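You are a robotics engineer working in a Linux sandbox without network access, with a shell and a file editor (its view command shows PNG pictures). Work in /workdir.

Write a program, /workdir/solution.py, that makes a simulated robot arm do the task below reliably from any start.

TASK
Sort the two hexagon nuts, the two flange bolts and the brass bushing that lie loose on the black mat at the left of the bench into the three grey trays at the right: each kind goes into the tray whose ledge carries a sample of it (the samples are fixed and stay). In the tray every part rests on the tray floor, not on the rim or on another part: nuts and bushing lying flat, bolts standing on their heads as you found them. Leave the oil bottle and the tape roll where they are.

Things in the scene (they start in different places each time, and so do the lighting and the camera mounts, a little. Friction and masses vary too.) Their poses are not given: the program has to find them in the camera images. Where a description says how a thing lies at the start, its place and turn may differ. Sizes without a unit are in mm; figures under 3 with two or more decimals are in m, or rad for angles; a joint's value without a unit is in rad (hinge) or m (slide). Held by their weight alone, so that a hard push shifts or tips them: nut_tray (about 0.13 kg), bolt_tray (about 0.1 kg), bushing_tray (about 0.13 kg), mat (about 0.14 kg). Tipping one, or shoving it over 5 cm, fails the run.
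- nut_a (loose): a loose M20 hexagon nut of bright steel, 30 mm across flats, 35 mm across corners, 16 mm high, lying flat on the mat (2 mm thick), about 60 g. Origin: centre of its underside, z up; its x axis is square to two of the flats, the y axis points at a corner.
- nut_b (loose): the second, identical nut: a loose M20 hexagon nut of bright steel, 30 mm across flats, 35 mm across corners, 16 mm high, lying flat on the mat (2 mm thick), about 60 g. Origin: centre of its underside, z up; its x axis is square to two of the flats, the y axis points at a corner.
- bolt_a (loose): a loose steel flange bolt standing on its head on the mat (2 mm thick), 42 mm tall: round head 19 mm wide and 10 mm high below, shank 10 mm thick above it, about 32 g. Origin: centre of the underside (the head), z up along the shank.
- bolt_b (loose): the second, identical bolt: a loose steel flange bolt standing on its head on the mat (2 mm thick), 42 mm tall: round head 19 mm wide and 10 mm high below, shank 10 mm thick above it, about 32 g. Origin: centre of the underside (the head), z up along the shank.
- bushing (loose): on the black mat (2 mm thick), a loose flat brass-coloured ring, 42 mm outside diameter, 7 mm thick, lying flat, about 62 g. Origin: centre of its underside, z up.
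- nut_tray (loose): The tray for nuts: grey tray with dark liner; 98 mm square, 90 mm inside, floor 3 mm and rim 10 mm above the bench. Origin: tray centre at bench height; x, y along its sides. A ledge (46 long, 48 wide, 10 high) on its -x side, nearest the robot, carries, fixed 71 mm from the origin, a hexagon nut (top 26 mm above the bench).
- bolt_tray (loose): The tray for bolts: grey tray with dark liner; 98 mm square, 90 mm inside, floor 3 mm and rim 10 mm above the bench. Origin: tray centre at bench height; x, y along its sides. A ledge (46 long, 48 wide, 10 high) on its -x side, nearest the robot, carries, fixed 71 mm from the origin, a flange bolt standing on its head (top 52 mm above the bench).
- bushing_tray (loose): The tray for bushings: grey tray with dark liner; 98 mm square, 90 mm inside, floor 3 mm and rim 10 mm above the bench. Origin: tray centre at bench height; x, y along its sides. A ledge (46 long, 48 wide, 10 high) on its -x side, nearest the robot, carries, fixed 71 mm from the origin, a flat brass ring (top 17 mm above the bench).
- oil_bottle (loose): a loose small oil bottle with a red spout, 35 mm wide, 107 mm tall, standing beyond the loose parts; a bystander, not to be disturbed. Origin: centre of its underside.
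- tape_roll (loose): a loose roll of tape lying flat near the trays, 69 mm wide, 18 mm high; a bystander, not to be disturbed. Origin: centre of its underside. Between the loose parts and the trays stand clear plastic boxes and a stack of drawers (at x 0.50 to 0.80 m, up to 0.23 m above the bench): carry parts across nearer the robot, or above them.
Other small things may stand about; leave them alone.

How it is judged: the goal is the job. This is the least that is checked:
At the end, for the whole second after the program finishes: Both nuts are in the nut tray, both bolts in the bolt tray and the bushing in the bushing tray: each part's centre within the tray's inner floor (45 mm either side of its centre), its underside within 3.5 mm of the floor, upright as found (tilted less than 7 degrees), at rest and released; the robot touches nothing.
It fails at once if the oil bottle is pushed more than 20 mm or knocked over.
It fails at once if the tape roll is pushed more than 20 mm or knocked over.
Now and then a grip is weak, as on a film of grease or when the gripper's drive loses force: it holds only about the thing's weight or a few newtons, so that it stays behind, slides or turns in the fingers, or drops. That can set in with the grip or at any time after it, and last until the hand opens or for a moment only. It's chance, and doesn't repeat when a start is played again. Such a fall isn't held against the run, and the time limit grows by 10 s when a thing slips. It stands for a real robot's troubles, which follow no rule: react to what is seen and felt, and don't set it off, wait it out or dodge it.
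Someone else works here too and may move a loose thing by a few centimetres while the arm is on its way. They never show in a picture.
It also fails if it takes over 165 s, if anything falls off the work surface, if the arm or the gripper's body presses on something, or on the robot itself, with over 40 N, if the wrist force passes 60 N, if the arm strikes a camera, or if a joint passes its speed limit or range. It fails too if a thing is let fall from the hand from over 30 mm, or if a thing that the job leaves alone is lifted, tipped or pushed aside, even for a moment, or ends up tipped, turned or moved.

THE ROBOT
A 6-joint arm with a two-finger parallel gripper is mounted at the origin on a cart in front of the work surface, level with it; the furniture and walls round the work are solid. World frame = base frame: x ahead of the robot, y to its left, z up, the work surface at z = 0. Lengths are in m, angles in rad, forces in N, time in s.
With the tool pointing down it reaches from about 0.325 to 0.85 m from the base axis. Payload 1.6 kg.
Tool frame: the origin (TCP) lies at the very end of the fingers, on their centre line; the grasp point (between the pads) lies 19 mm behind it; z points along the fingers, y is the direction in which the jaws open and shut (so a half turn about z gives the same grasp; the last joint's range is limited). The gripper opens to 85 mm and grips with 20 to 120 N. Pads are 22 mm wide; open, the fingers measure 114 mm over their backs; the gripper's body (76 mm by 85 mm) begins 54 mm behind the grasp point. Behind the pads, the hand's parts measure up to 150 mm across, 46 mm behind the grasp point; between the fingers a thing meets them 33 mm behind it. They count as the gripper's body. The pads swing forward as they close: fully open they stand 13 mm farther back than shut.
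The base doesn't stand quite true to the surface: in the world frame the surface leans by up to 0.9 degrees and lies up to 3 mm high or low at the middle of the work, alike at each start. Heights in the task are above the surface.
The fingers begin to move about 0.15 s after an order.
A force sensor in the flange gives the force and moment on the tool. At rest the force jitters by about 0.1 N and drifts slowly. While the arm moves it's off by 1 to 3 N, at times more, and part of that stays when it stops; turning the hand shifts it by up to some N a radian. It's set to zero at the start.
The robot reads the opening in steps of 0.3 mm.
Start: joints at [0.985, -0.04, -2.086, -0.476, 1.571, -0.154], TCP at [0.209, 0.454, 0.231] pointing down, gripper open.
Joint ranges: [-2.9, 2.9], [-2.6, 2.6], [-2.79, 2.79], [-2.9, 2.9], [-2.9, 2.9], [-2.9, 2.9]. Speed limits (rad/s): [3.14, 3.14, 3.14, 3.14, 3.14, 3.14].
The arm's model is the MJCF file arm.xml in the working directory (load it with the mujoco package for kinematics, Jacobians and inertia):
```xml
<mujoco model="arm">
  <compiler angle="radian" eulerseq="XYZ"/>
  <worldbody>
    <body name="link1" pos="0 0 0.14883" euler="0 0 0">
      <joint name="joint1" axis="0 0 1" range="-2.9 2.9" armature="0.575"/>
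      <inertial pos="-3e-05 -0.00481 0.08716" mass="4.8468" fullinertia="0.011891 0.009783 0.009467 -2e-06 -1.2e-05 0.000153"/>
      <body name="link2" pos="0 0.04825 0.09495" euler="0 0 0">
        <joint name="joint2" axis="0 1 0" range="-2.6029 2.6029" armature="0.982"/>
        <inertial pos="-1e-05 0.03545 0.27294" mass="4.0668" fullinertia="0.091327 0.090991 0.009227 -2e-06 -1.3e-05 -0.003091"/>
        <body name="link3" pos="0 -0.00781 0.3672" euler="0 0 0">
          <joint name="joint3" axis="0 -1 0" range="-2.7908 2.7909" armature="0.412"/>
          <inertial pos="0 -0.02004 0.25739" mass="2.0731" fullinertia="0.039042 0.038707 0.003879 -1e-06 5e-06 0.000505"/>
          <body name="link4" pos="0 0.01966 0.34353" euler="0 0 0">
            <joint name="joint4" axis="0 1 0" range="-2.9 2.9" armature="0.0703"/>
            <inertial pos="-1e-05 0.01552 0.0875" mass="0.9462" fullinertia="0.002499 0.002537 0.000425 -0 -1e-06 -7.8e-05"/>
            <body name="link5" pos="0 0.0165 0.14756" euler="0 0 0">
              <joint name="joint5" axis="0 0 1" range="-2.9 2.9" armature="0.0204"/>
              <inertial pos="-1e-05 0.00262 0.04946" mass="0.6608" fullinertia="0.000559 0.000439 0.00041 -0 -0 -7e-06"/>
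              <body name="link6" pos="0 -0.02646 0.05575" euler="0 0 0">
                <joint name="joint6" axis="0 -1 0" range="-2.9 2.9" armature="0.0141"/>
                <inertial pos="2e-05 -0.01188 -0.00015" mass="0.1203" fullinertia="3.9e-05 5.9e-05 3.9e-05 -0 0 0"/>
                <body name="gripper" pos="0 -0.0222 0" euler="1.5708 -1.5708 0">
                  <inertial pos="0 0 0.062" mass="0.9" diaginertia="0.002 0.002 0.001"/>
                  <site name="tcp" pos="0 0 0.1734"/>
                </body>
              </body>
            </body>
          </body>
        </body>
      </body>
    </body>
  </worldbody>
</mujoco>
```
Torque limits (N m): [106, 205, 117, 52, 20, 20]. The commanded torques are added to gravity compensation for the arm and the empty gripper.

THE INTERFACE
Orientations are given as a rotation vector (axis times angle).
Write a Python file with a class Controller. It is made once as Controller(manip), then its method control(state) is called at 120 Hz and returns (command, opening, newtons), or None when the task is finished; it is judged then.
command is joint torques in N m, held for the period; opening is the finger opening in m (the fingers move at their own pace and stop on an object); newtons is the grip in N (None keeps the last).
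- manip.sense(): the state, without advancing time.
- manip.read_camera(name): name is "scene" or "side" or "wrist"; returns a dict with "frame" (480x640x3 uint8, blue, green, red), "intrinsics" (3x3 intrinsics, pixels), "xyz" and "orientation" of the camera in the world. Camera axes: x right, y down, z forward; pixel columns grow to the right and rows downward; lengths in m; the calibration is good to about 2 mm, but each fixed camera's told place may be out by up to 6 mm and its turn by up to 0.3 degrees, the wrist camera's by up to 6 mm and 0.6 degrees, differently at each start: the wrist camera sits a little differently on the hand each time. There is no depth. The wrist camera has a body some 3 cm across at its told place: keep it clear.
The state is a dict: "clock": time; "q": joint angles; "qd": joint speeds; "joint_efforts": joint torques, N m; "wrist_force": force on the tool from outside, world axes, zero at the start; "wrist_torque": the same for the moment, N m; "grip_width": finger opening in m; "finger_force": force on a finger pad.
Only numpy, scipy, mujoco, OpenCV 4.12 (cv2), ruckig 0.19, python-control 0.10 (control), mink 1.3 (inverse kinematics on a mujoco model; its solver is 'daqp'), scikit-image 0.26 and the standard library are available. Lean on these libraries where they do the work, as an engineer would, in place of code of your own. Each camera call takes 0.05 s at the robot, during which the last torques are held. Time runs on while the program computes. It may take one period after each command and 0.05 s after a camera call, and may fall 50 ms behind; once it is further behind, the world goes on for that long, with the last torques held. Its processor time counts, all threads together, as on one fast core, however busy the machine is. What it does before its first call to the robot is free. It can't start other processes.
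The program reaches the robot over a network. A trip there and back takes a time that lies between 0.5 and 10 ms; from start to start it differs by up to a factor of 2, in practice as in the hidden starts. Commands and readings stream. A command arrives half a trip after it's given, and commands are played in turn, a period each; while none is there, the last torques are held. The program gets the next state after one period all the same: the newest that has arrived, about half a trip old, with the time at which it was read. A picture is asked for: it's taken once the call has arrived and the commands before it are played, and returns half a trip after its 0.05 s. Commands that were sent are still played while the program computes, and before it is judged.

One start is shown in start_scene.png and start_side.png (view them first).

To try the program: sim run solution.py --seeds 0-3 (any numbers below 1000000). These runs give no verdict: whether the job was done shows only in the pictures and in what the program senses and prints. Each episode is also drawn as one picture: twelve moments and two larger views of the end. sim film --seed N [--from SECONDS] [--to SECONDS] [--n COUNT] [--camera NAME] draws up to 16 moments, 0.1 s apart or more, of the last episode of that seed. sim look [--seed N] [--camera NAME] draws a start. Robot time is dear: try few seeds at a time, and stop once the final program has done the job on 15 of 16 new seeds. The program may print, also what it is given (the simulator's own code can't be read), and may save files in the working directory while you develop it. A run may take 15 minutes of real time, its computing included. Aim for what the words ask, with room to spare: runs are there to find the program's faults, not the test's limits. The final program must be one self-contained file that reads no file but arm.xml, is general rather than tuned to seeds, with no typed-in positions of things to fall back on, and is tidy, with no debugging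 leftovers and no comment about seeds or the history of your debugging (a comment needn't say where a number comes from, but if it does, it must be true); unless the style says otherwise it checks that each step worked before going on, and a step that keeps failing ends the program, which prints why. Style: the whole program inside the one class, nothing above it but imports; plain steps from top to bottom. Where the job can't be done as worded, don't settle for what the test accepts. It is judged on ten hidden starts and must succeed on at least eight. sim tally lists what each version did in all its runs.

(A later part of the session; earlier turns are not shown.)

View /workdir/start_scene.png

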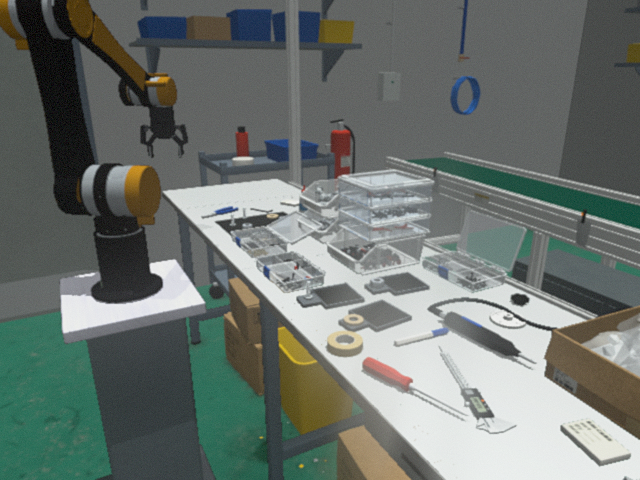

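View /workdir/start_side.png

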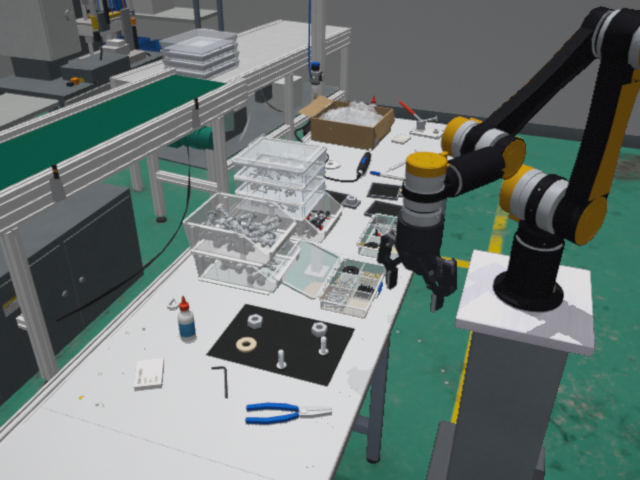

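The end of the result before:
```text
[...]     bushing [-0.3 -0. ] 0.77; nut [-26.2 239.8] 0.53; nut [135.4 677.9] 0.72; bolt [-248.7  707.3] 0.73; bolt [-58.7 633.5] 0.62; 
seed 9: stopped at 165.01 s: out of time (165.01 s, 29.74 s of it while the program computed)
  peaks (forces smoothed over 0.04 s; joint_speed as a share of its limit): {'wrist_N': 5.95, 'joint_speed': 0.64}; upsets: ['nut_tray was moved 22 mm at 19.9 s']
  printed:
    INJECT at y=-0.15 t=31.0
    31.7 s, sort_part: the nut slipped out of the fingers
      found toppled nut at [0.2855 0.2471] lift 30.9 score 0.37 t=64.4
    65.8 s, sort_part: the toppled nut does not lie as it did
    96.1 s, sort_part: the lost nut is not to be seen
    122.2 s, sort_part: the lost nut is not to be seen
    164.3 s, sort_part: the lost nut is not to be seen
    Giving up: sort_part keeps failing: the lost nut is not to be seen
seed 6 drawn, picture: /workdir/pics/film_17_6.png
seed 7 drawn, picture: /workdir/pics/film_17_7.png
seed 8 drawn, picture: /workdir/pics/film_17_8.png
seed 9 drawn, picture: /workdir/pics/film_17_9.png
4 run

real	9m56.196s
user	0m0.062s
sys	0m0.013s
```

```bash
cd /workdir; ls dev/r_*; python3 dev/v.py 93988 65 74; cp dev/v.png dev/v0.png; python3 dev/v.py 119593 38 47; cp dev/v.png dev/v1.png; python3 dev/v.py 92747 66 83;
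```

View /workdir/dev/v0.png

View /workdir/dev/v1.png

View /workdir/dev/v.png

View /workdir/pics/film_17_9.png

```text
dev/r_119593.pkl
dev/r_92747.pkl
dev/r_93988.pkl
```

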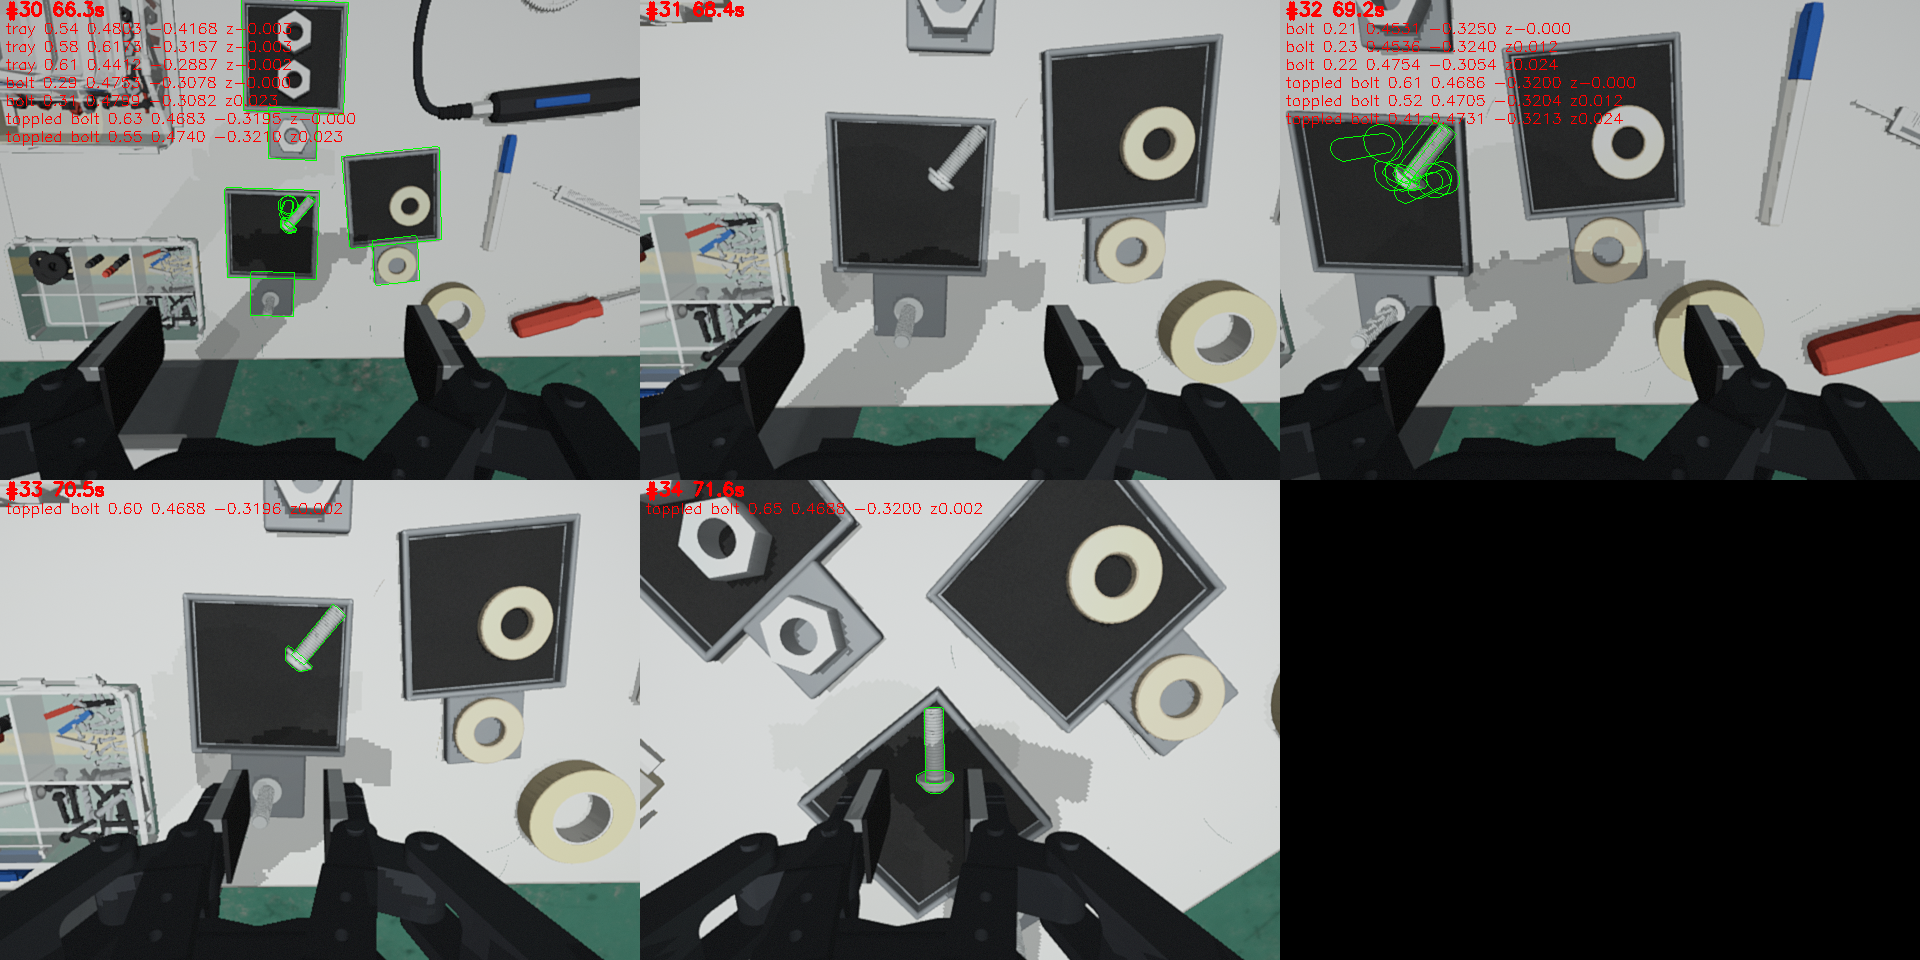

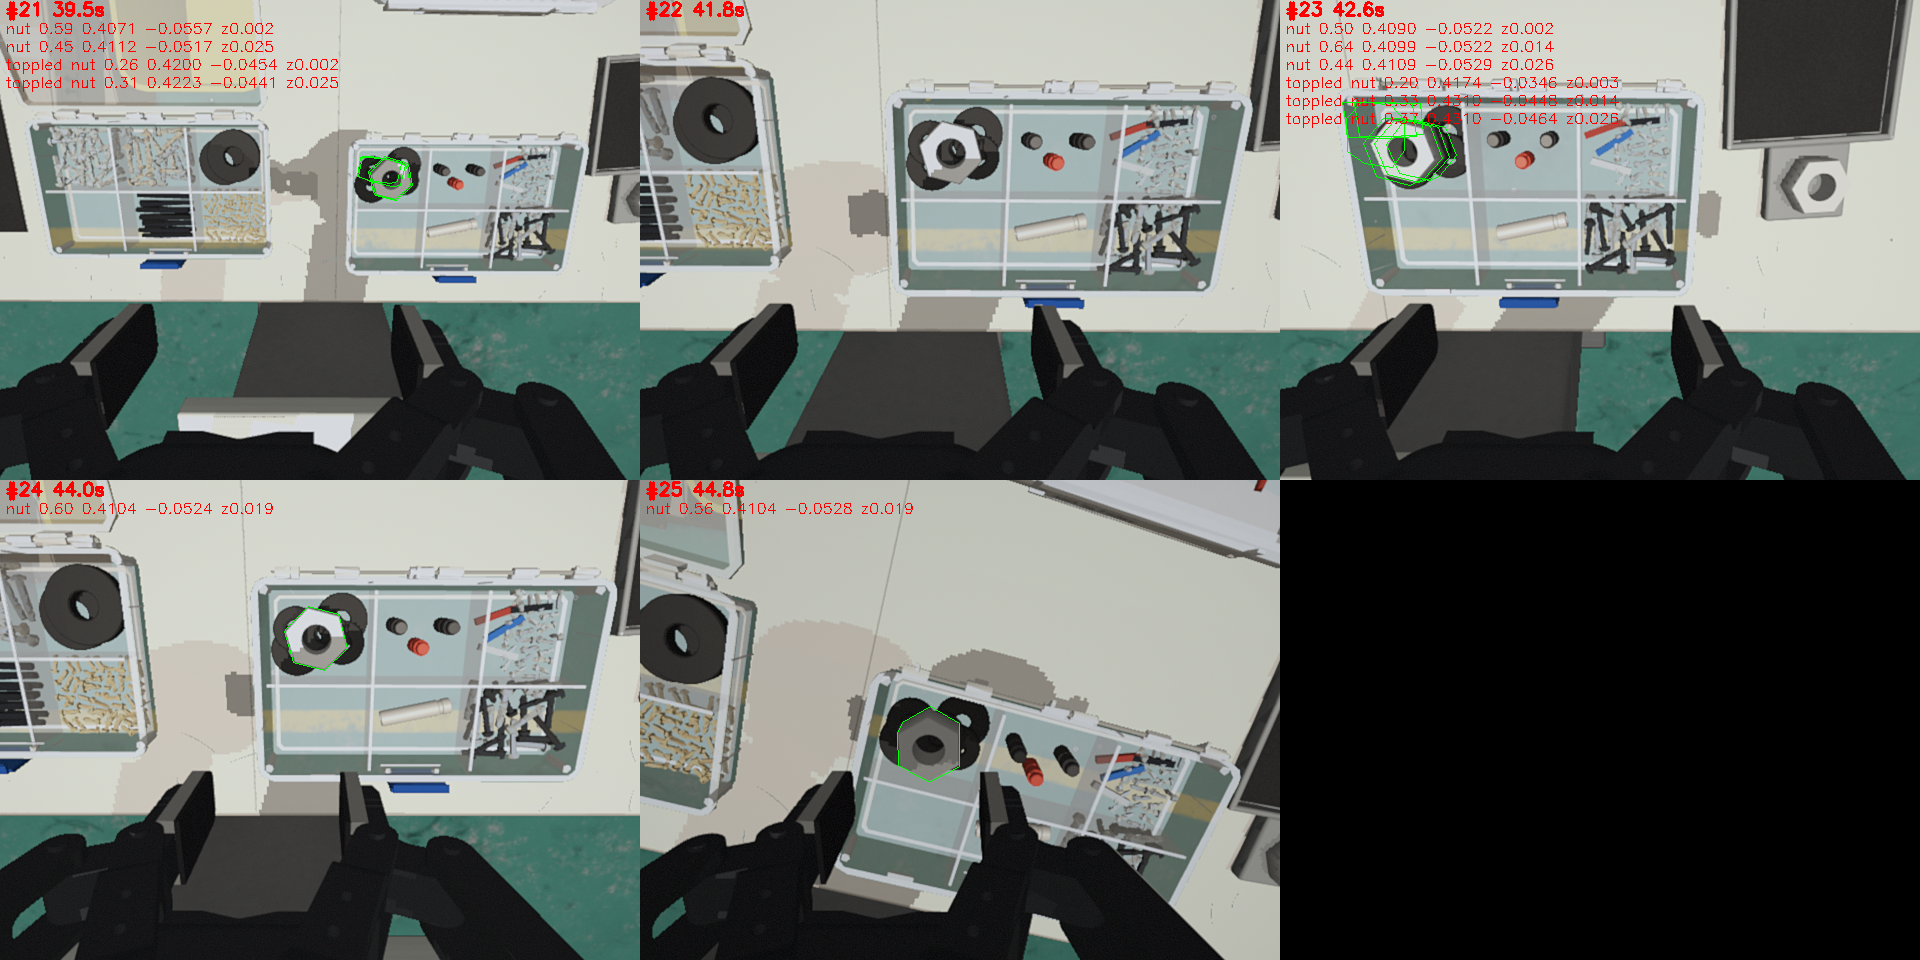

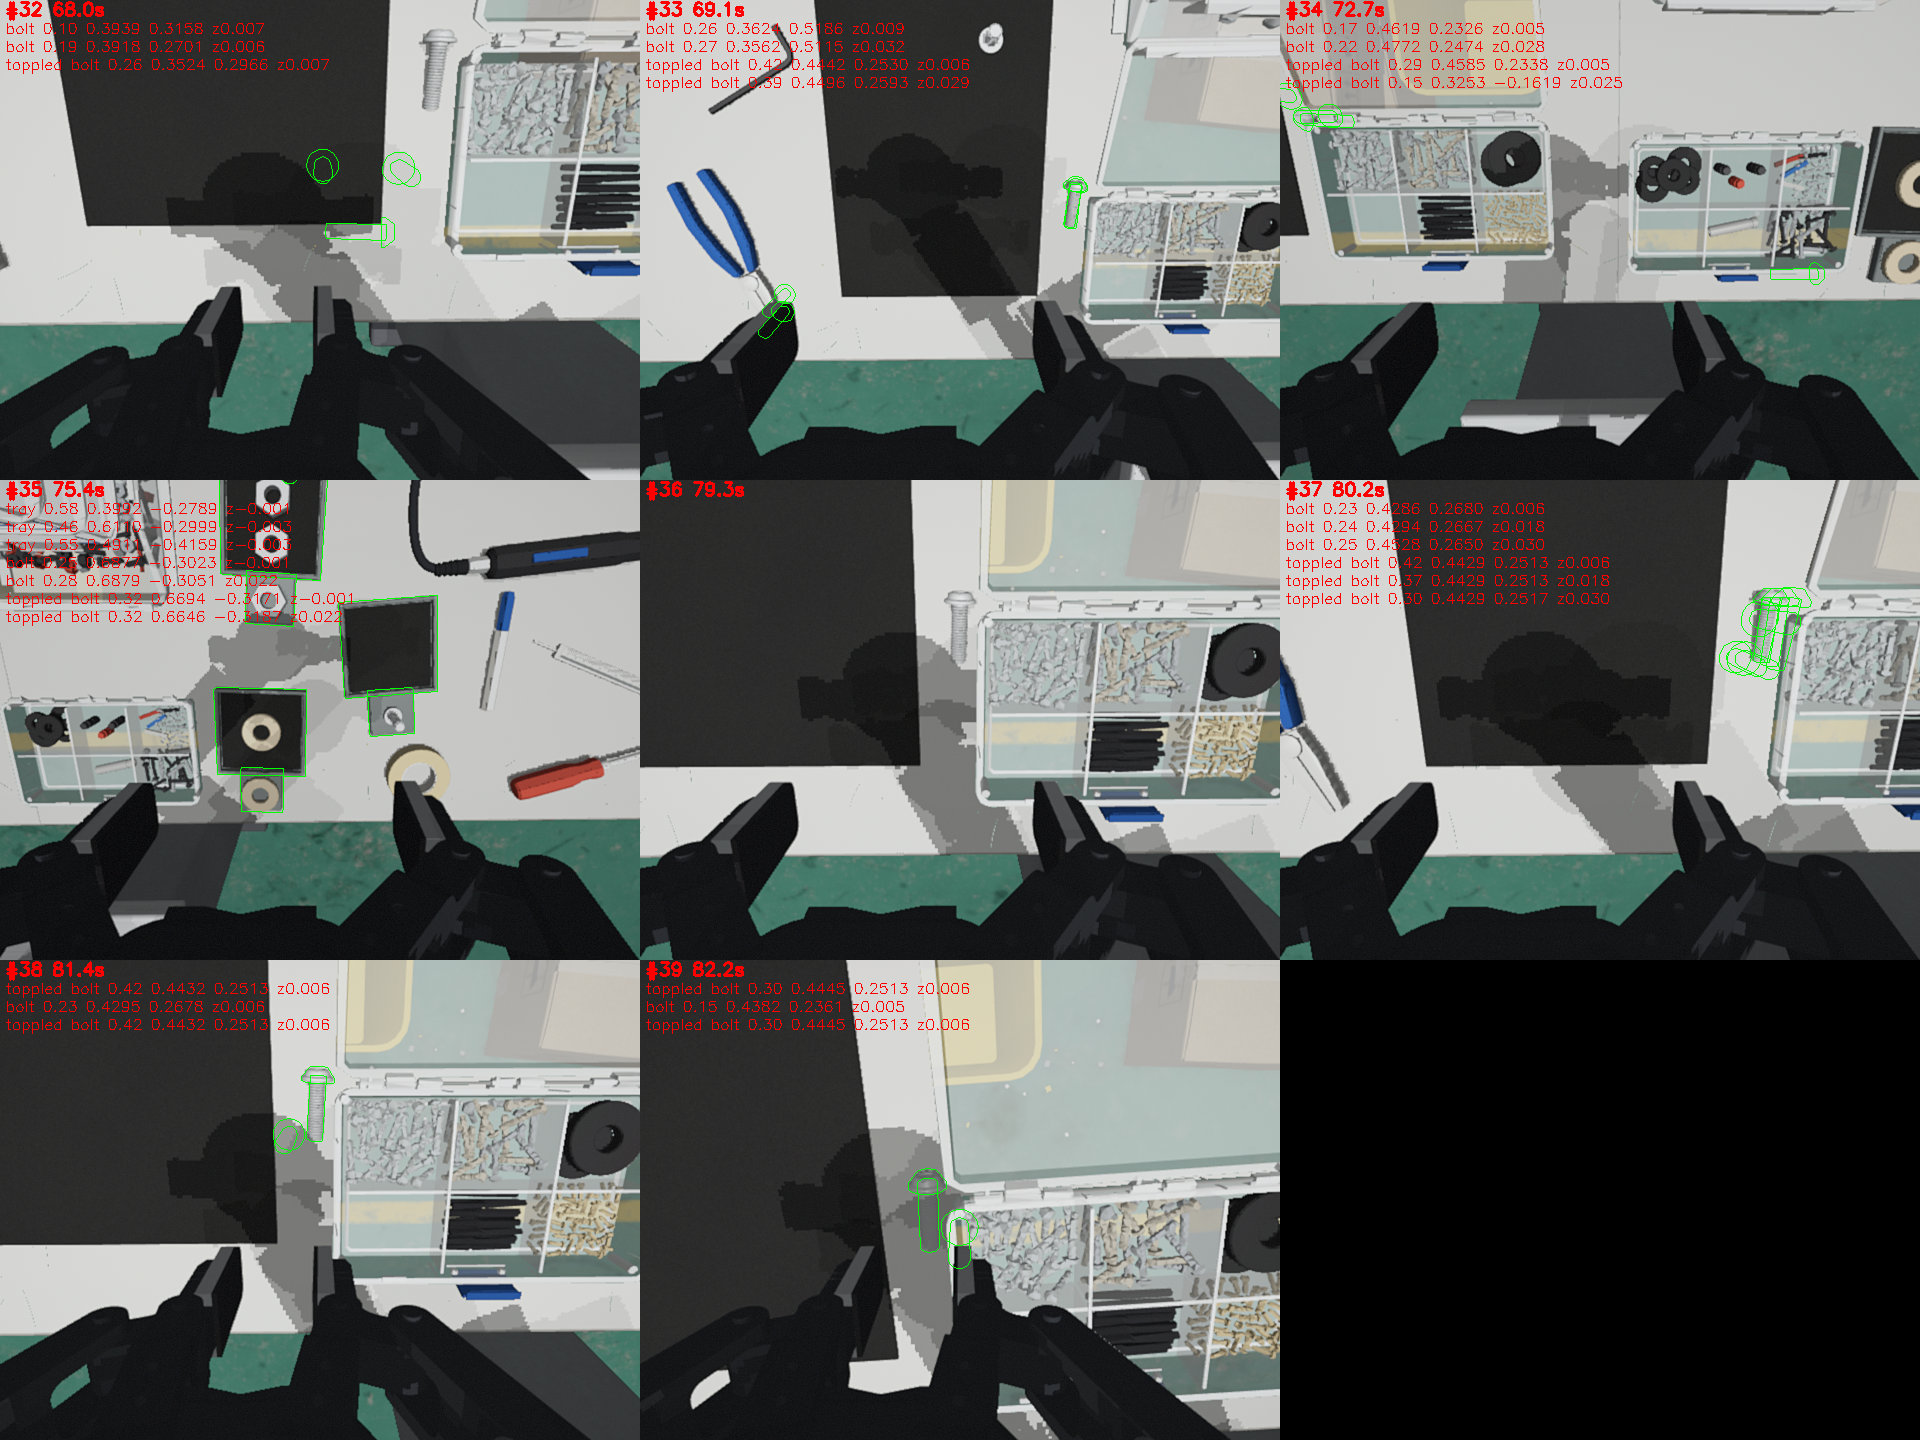

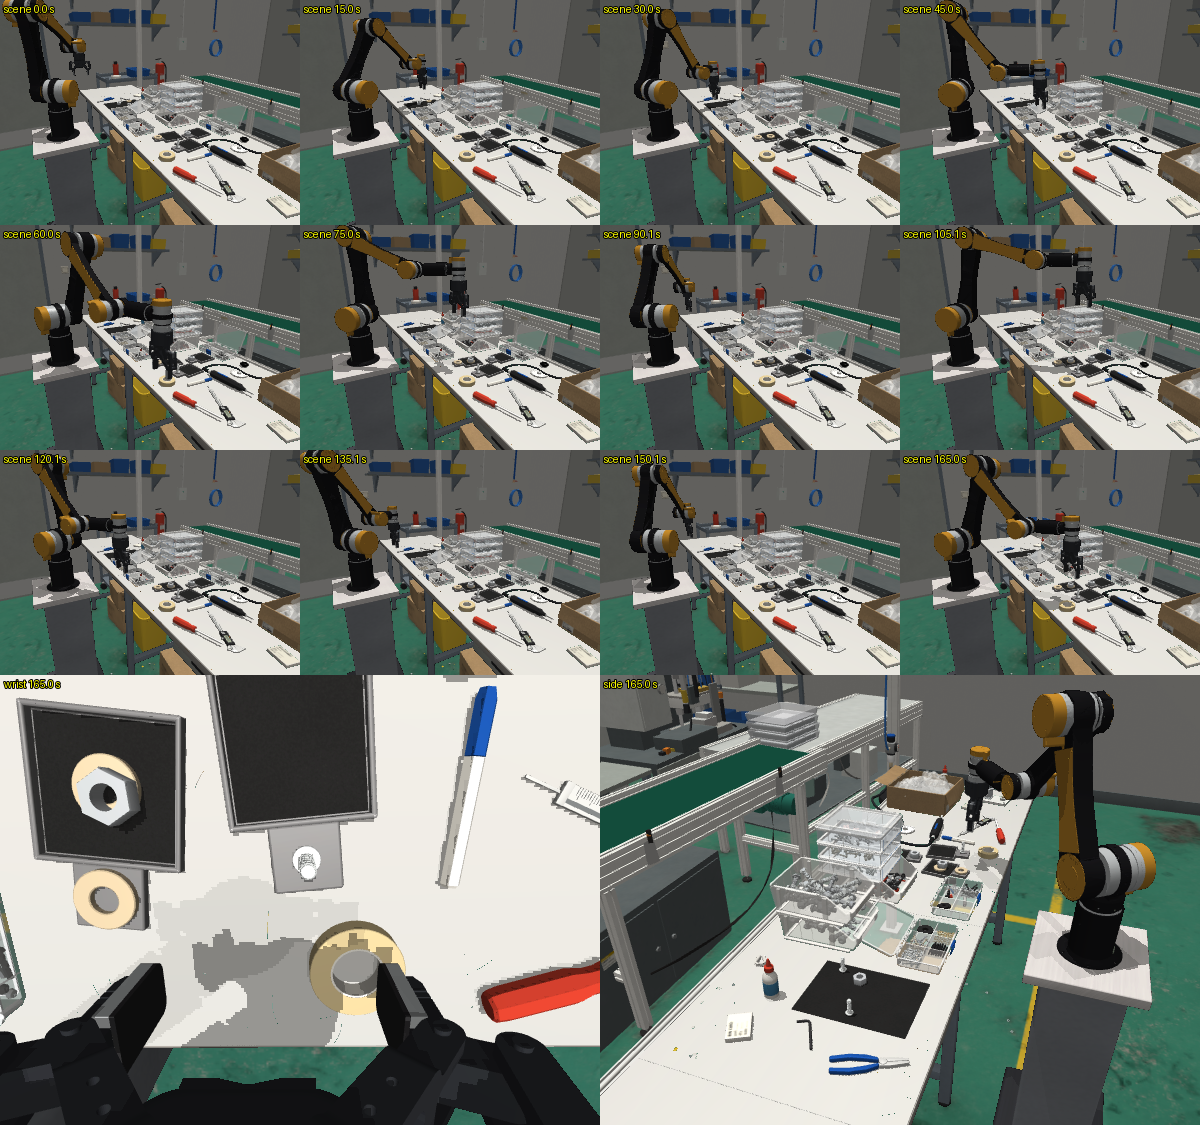

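```bash
cd /workdir; cat > dev/ed.py <<'E'
t=open('solution.py').read()
def rep(a,b):
    global t
    assert t.count(a)==1,(t.count(a),a); t=t.replace(a,b)
def span(a,b,new):
    global t
    i=t.index(a); j=t.index(b,i); t=t[:i]+new+t[j:]
def save(): open('solution.py','w').write(t)
E
PYTHONPATH=dev python3 - <<'E'
from ed import *
rep("CARRY = 0.068  # height of a carried part's underside above the bench","CLEAR = 0.058  # height above the bench that clears standing bolts, samples and the low boxes")
rep("""    CLEAR_MATCH, FAIR_MATCH = 0.55, 0.33  # outline scores: surely the thing, probably the thing
    TRIES = 5""","""    SURE_SCORE = 0.55  # an outline that matches this well is not mistaken
    TRIES = 7""")
rep("part.score < self.FAIR_MATCH","part.score < self.shapes[kind].fair_score")
rep("other, self.CLEAR_MATCH","other, self.SURE_SCORE"); rep("seen.score < self.CLEAR_MATCH","seen.score < self.SURE_SCORE")
rep("- [0.03, 0], 0.28","- [0.02, 0], 0.31")
rep("""        self.opening = shape.width + 0.018
""","""        cramped = self.blocked_yaws or not self.on_mat(part.xy) or self.best_grasp(part)[1] < 0
        self.opening = shape.width + (0.006 if cramped else 0.016)
""")
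rep("""        grasp = np.r_[(before + part.xy) / 2, part.z + shape.grip_height, yaw, 0, 0]
        yield from self.reach_down(part, grasp)
        yield from self.grip(part)
        yield from self.rise(self.CARRY + shape.grip_height)
""","""        handle = (before + part.xy) / 2 + self.turned([shape.handle, 0], part.yaw)
        yield from self.reach_down(part, np.r_[handle, part.z + shape.grip_height, yaw, 0, 0])
        yield from self.grip(part, shape.width)
        yield from self.rise(self.CLEAR + shape.height)
""")
rep("""            yield from self.move(np.r_[part.xy, part.z + 0.058, yaw, 0, 0])
""","""            to_handle = self.turned([shape.handle, 0], part.yaw)
            yield from self.move(np.r_[part.xy + to_handle, part.z + self.CLEAR, yaw, 0, 0])
""")
rep("/ 2 + self.turned([shape.handle, 0], part.yaw)","/ 2 + to_handle")
rep("""swing + 0.001
            if height > grasp[2] + shape.height / 2:""","""swing + 0.0007
            if height > part.z + shape.highest_grip:""")
span("    def grip(","    def check_grip",'''    def grip(self, part, width):
        opening, self.opening = self.opening, 0.0
        yield from self.wait_for_fingers()
        closed = self.state["grip_width"]
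        if not -0.006 < closed - width < 0.002:
            yield from self.release(opening)
            raise self.Failed(f"the fingers closed to {closed * 1000:.0f} mm on the {part.shape}")
        self.held_width, self.lost_at, self.blocked_yaws = closed, None, []

''')
rep("part.xy, part.lost = self.lost_at[:2], True","part.xy = self.lost_at[:2]\n            part.z, part.lost = self.bench(part.xy) + self.MAT_TOP, not self.on_mat(part.xy)")
rep("self.bench(spot) + self.CARRY + shape.grip_height","self.bench(spot) + self.CLEAR + shape.height")
rep("""self.release(self.shapes[part.shape].width + 0.012)
        yield from self.rise(self.CARRY)""","""self.release(self.held_width + 0.013)
        yield from self.rise(self.CLEAR)""")
rep("self.rise(self.CARRY - 0.002)","self.rise(self.CLEAR)")
rep("if z > self.pose[2]:","if z > self.pose[2] + 0.001:")
span("            if max(guess.score","        raise self.Failed(f\"the lost",'''            if max(map(self.margin, guesses)) > 0.08:
                break
        tried = []
        for guess in sorted(guesses, key=self.margin, reverse=True)[:5]:
            if self.margin(guess) > -0.1 and all(np.linalg.norm(guess.xy - xy) > 0.03 for xy in tried):
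                tried.append(guess.xy)
                seen = yield from self.measure(part, guess.xy)
                if self.margin(seen) > 0:
                    vars(part).update(vars(seen))
                    return
''')
rep("[first.yaw], 0.0005)","[first.yaw], 0.0007)")
rep("best = max(fits, key=lambda fit: fit.score)","best = max(fits, key=self.margin)")
span("        yield from self.travel(np.r_[spot, self.bench(spot) + self.CARRY","        yield from self.move(np.r_[part.xy, part.z + 0.06",'''        yield from self.travel(np.r_[spot, self.bench(spot) + self.CLEAR + shape.height, yaw, 0, 0])
        self.check_grip(part)
        part.z = self.bench(spot) + self.MAT_TOP
        yield from self.set_down(part, spot, part.z + shape.grip_height)
        part.xy = spot - self.turned([shape.handle, 0], heading)

    def stand_up(self, part):
        """Grip a toppled part with the hand leaning one way and set it down leaning the other way."""
        width = self.shapes[part.shape].waist
        self.opening = width + 0.022
        for _ in range(self.TRIES):
            before = part.xy
            self.confirm((yield from self.look()), part)
            if np.linalg.norm(part.xy - before) < 0.001:
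                break
''')
rep("""        yield from self.pick(part)
        standing""","""        shape = self.shapes[part.shape]
        yield from self.pick(part)
        standing""")
rep("        yield from self.grip(part)\n","        yield from self.grip(part, width)\n")
rep("""    def is_sorted(self, part):
        return (not part.lost and part.shape == part.kind
""","""    def margin(self, fit):
        return fit.score - self.shapes[fit.shape].fair_score

    def is_sorted(self, part):
        return (not part.lost and part.shape == part.kind and part.z < self.bench(part.xy) + self.TRAY_FLOOR + 0.003
""")
rep("if seen.score < 0.25:","if self.margin(seen) < 0:")
span("        return {\n            \"nut\"","    def look",'''        return {
            "nut": Record(
                kind="nut", solids=nut, holes=[ring(0.008, 0.016)], height=0.016, radius=0.0175,
                yaws=np.radians(np.arange(0, 60, 5)), fair_score=0.36,
                width=0.030, handle=0, grip_height=0.002, highest_grip=0.0135, grasp_step=np.pi / 3),
            "toppled nut": Record(
                kind="nut", solids=toppled(nut, 0.016, 0.015, 0), holes=[], height=0.030, radius=0.020,
                yaws=np.radians(np.arange(-135, 45, 7.5)), fair_score=0.45, waist=0.0346,
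                width=0.0346, handle=0, grip_height=0.006, highest_grip=0.015, grasp_step=np.pi),
            "bushing": Record(
                kind="bushing", solids=[ring(0.021, 0, 0.007)], holes=[ring(0.009, 0.007)], height=0.007, radius=0.021,
                yaws=[0.0], fair_score=0.36,
                width=0.042, handle=0, grip_height=-0.0005, highest_grip=0.0055, grasp_step=np.pi / 12),
            "bolt": Record(
                kind="bolt", solids=bolt, holes=[], height=0.042, radius=0.012,
                yaws=[0.0], fair_score=0.36,
                width=0.010, handle=0, grip_height=0.013, highest_grip=0.035, grasp_step=np.pi / 12),
            "toppled bolt": Record(
                kind="bolt", solids=toppled(bolt, 0.042, 0.007, 7), holes=[], height=0.012, radius=0.022,
                yaws=np.radians(np.arange(-180, 180, 7.5)), fair_score=0.31, waist=0.010,
                width=0.019, handle=-0.017, grip_height=0.002, highest_grip=0.012, grasp_step=np.pi),
            "tray": Record(
                kind="tray", solids=tray, holes=[box(-0.044, 0.044, 0.044, self.TRAY_FLOOR)], height=self.TRAY_RIM,
                radius=0.049, yaws=np.radians(np.arange(-32, 33, 4)), fair_score=0.25),
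        }

''')
rep('''        """For each thing and posture: convex solids and holes that give its outline, and how to grip it."""
''','''        """How each thing looks in each posture, and how it is gripped.

        Convex solids and holes give the outline, which is tried at yaws and believed from fair_score up.
        The fingers grip it where it is width wide, handle along its x axis, with their tips between
        grip_height and highest_grip, at a multiple of grasp_step from its yaw. waist is the width at its origin.
        """
''')
rep("""            for other in others:
                free""","""            for other in others:
                if shape.holes and other.shape != name:
                    continue  # a flat part may have landed on top of another kind
                free""")
rep("return changed[row, column] | (","return changed[row, column] & (places[:, 0] > self.NEAREST_X) | (")
rep("np.array([0.30, 0.4 * side","np.array([self.NEAREST_X, 0.4 * side")
rep("    LANE_X =","    NEAREST_X = 0.295  # nothing is looked for nearer the robot than this\n    LANE_X =")
rep("via, speed=0.7)","via, speed=0.6 if self.held_width else 0.8)")
save()
w=open('dev/wrap.py').read()
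w=w.replace("r=Base.control(s,st)","r=Base.control(s,st) if st['clock']<162 else None")
open('dev/wrap.py','w').write(w)
E
cat > dev/x2.py <<'E'

W=Controller
class Controller(W):
    """fault injection: fake a weak grip, then open the fingers, during some carries"""
    plan=None; trig=None; t0=-9
    def control(s,st):
        if 0<st['clock']-s.t0<.4: st=dict(st,finger_force=2.)
        return W.control(s,st)
    def place(s,part):
        if s.plan is None:
            s.rng=np.random.default_rng(int(abs(s.views[0]['xyz'][0])*1e6)); s.plan=['bolt',s.rng.choice(['nut','bushing'])]
        if part.kind in s.plan:
            s.plan.remove(part.kind); s.trig=s.rng.uniform(s.trays[part.kind].xy[1]+.03,part.xy[1])
        yield from W.place(s,part)
    def command(s,tq):
        if s.trig is not None and s.pose[1]<s.trig:
            print('INJECT at y=%.2f t=%.1f'%(s.trig,s.state['clock'])); s.trig=None; s.t0=s.state['clock']; s.w=s.state['grip_width']+.006
        return tq,(s.w if .05<s.state['clock']-s.t0<.3 else s.opening),s.GRIP_FORCE
E
time dev/go 6-9 dev/x2.py
```

```text
seed 6: ran (118.47 s, 3.74 s of it while the program computed)
  peaks (forces smoothed over 0.04 s; joint_speed as a share of its limit): {'wrist_N': 14.92, 'joint_speed': 0.65}
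  printed:
    INJECT at y=-0.31 t=18.4
    19.2 s, sort_part: the bushing slipped out of the fingers
      found bushing at [ 0.4052 -0.3673] lift -0.0 score 0.37 t=27.4
    INJECT at y=-0.23 t=69.1
    69.9 s, sort_part: the bolt slipped out of the fingers
      found toppled bolt at [ 0.452  -0.3189] lift 4.0 score 0.63 t=74.8
    All five parts were seen upright in their trays.
    weak at [18.4 69.1]
    dev/r_93988.pkl mount [-1.7687 -0.6021  6.5137  3.2784  1.4234  3.0006] mat [ 6.4498 13.0345 -3.254 ]
    16s grip bushing w39.1 F[-1.  1.  2.] | 32s grip bushing w39.1 F[-0. -1. -1.] | rel h4.5 | 43s grip nut w29.0 F[ 1. -1.  1.] | rel h6.8 | 55s grip nut w29.0 F[ 0. -0.  2.] | rel h7.0 | 67s grip bolt w8.4 F[ 0. -1.  3.] | 79s grip bolt w14.2 F[ 0.  0. -0.] | rel h3.4 | 88s grip bolt w6.9 F[-1. -0. -1.] | rel h27.4 | 95s grip bolt w8.1 F[0. 0. 3.] | rel h18.0 | 107s grip bolt w8.4 F[ 0. -1.  2.] | rel h17.8
    bushing [ 0.8 -0.4] 0.77; nut [21.7 -0.7] 0.77; nut [-19.6  -0.7] 0.75; bolt [21.7 -1.2] 0.78; bolt [-20.3  -1.7] 0.77; 
seed 7: ran (120.08 s, 7.09 s of it while the program computed)
  peaks (forces smoothed over 0.04 s; joint_speed as a share of its limit): {'wrist_N': 9.02, 'joint_speed': 0.65}
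  printed:
    INJECT at y=0.38 t=28.9
    29.8 s, sort_part: the nut slipped out of the fingers
    30.4 s, sort_part: the nut does not lie as it did
      found nut at [0.3684 0.3856] lift 2.0 score 0.60 t=36.4
    INJECT at y=-0.14 t=81.7
    82.5 s, sort_part: the bolt slipped out of the fingers
      found toppled bolt at [ 0.3621 -0.2945] lift 3.0 score 0.59 t=86.8
    90.8 s, sort_part: the fingers met something beside the bolt
    95.6 s, sort_part: the fingers met something beside the bolt
    100.5 s, sort_part: the fingers met something beside the bolt
    106.5 s, sort_part: the fingers closed to 13 mm on the toppled bolt
    112.6 s, sort_part: the fingers closed to 13 mm on the toppled bolt
    118.7 s, sort_part: the fingers closed to 13 mm on the toppled bolt
    Giving up: sort_part keeps failing: the fingers closed to 13 mm on the toppled bolt
    weak at [29.  79.3 81.7]
    dev/r_92747.pkl mount [ 3.0885  0.5801  3.7058  6.0334 -5.9406  5.8497] mat [6.5129 9.6835 6.2213]
    16s grip bushing w39.1 F[-1. -0.  3.] | rel h4.0 | 28s grip nut w29.0 F[-1. -0.  4.] | 41s grip nut w29.2 F[-1. -1.  4.] | rel h6.2 | 52s grip nut w29.2 F[ 0. -0.  1.] | rel h6.1 | 64s grip bolt w13.7 F[-0.  1.  1.] | rel h4.1 | 72s grip bolt w6.9 F[-1. -1.  0.] | rel h26.4 | 79s grip bolt w8.4 F[-1. -1.  2.] | rel h12.5 | rel h12.6 | rel h12.8
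    bushing [ 2.2 -0.8] 0.79; nut [-20.3  -0.6] 0.72; nut [21.3 -0.7] 0.74; bolt [141.6 735.5] 0.60; toppled bolt [-118.5  129.1] 0.64; 
seed 8: stopped at 159.44 s: the program stopped with an error, or used up its computing time (159.44 s, 37.73 s of it while the program computed)
  peaks (forces smoothed over 0.04 s; joint_speed as a share of its limit): {'wrist_N': 5.95, 'joint_speed': 0.66}; upsets: ['nut_tray was moved 16 mm at 25.8 s']
  printed:
    Traceback (most recent call last):
      File "/workdir/dev/run.py", line 826, in control
        return W.control(s,st)
               ~~~~~~~~~^^^^^^
      File "/workdir/dev/run.py", line 802, in control
        pickle.dump(dict(views=s.views,log=np.array(s.log),finds=s.finds,mount=s.mount,mat=s.mat,trays={k:vars(v) for k,v in s.trays.items()},parts=[vars(p) for p in s.parts]),open(name,'wb'))
        ~~~~~~~~~~~^^^^^^^^^^^^^^^^^^^^^^^^^^^^^^^^^^^^^^^^^^^^^^^^^^^^^^^^^^^^^^^^^^^^^^^^^^^^^^^^^^^^^^^^^^^^^^^^^^^^^^^^^^^^^^^^^^^^^^^^^^^^^^^^^^^^^^^^^^^^^^^^^^^^^^^^^^^^^^^^^^^^^^^^^^^^^
    OSError: [Errno 27] File too large
    16.5 s, sort_part: the bushing slipped out of the fingers
    20.3 s, sort_part: the bushing slipped out of the fingers
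    INJECT at y=0.16 t=37.0
    37.8 s, sort_part: the nut slipped out of the fingers
    57.2 s, sort_part: the lost nut is not to be seen
    77.1 s, sort_part: the lost nut is not to be seen
    96.7 s, sort_part: the lost nut is not to be seen
    117.2 s, sort_part: the lost nut is not to be seen
    138.4 s, sort_part: the lost nut is not to be seen
    158.8 s, sort_part: the lost nut is not to be seen
    Giving up: sort_part keeps failing: the lost nut is not to be seen
    weak at [16.2 20.  37. ]
    dev/r_119593.pkl mount [ 2.7059 -1.2088  3.2078  1.7931 -4.9662 -5.154 ] mat [ 6.3148 10.291   6.4629]
    16s grip bushing w38.9 F[-1.  1.  3.] | 20s grip bushing w38.6 F[-0.  1.  2.] | 24s grip bushing w38.6 F[-2.  0.  3.] | rel h4.5 | 35s grip nut w29.2 F[-1. -1.  6.]
    bushing [-0.9  0.3] 0.77; nut [-49.4 276.3] 0.68; nut [125.7 665.8] 0.72; bolt [-248.7  707.3] 0.73; bolt [-58.8 633.5] 0.62; 
seed 9: ran (128.35 s, 8.18 s of it while the program computed)
  peaks (forces smoothed over 0.04 s; joint_speed as a share of its limit): {'wrist_N': 14.64, 'joint_speed': 0.65}; upsets: ['nut_tray was moved 22 mm at 19.9 s']
  printed:
    INJECT at y=-0.15 t=30.9
    31.6 s, sort_part: the nut slipped out of the fingers
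      found nut at [ 0.4149 -0.2283] lift 0.0 score 0.43 t=45.8
    INJECT at y=-0.21 t=76.3
    77.1 s, sort_part: the bolt slipped out of the fingers
      found toppled bolt at [ 0.3657 -0.3394] lift -0.1 score 0.36 t=81.7
    All five parts were seen upright in their trays.
    weak at [30.9 76.3]
    dev/r_109804.pkl mount [-1.8945 -0.8827  3.5679 -6.1732 -2.7933  0.5309] mat [ 6.5257 11.7721 -1.935 ]
    17s grip bushing w38.9 F[-2. -1.  5.] | rel h3.2 | 28s grip nut w29.0 F[-0.  0.  4.] | 51s grip nut w29.2 F[ 0. -1.  1.] | rel h4.4 | 62s grip nut w29.2 F[-1. -1.  2.] | rel h5.7 | 74s grip bolt w8.4 F[-0. -0.  2.] | 86s grip bolt w14.0 F[ 1. -1.  3.] | rel h3.4 | 97s grip bolt w6.6 F[ 0. -0. -0.] | rel h26.8 | 104s grip bolt w8.4 F[0. 0. 3.] | rel h16.9 | 117s grip bolt w8.4 F[-0.  0.  1.] | rel h16.7
    bushing [ 0.9 -0.3] 0.78; nut [-19.9  -0.8] 0.69; nut [21.7 -0.7] 0.71; bolt [-20.5  -1.2] 0.77; bolt [21.5 -1.4] 0.78; 
seed 6 drawn, picture: /workdir/pics/film_21_6.png
seed 7 drawn, picture: /workdir/pics/film_21_7.png
seed 8 drawn, picture: /workdir/pics/film_21_8.png
seed 9 drawn, picture: /workdir/pics/film_21_9.png
4 run

real	9m36.037s
user	0m0.054s
sys	0m0.018s
```

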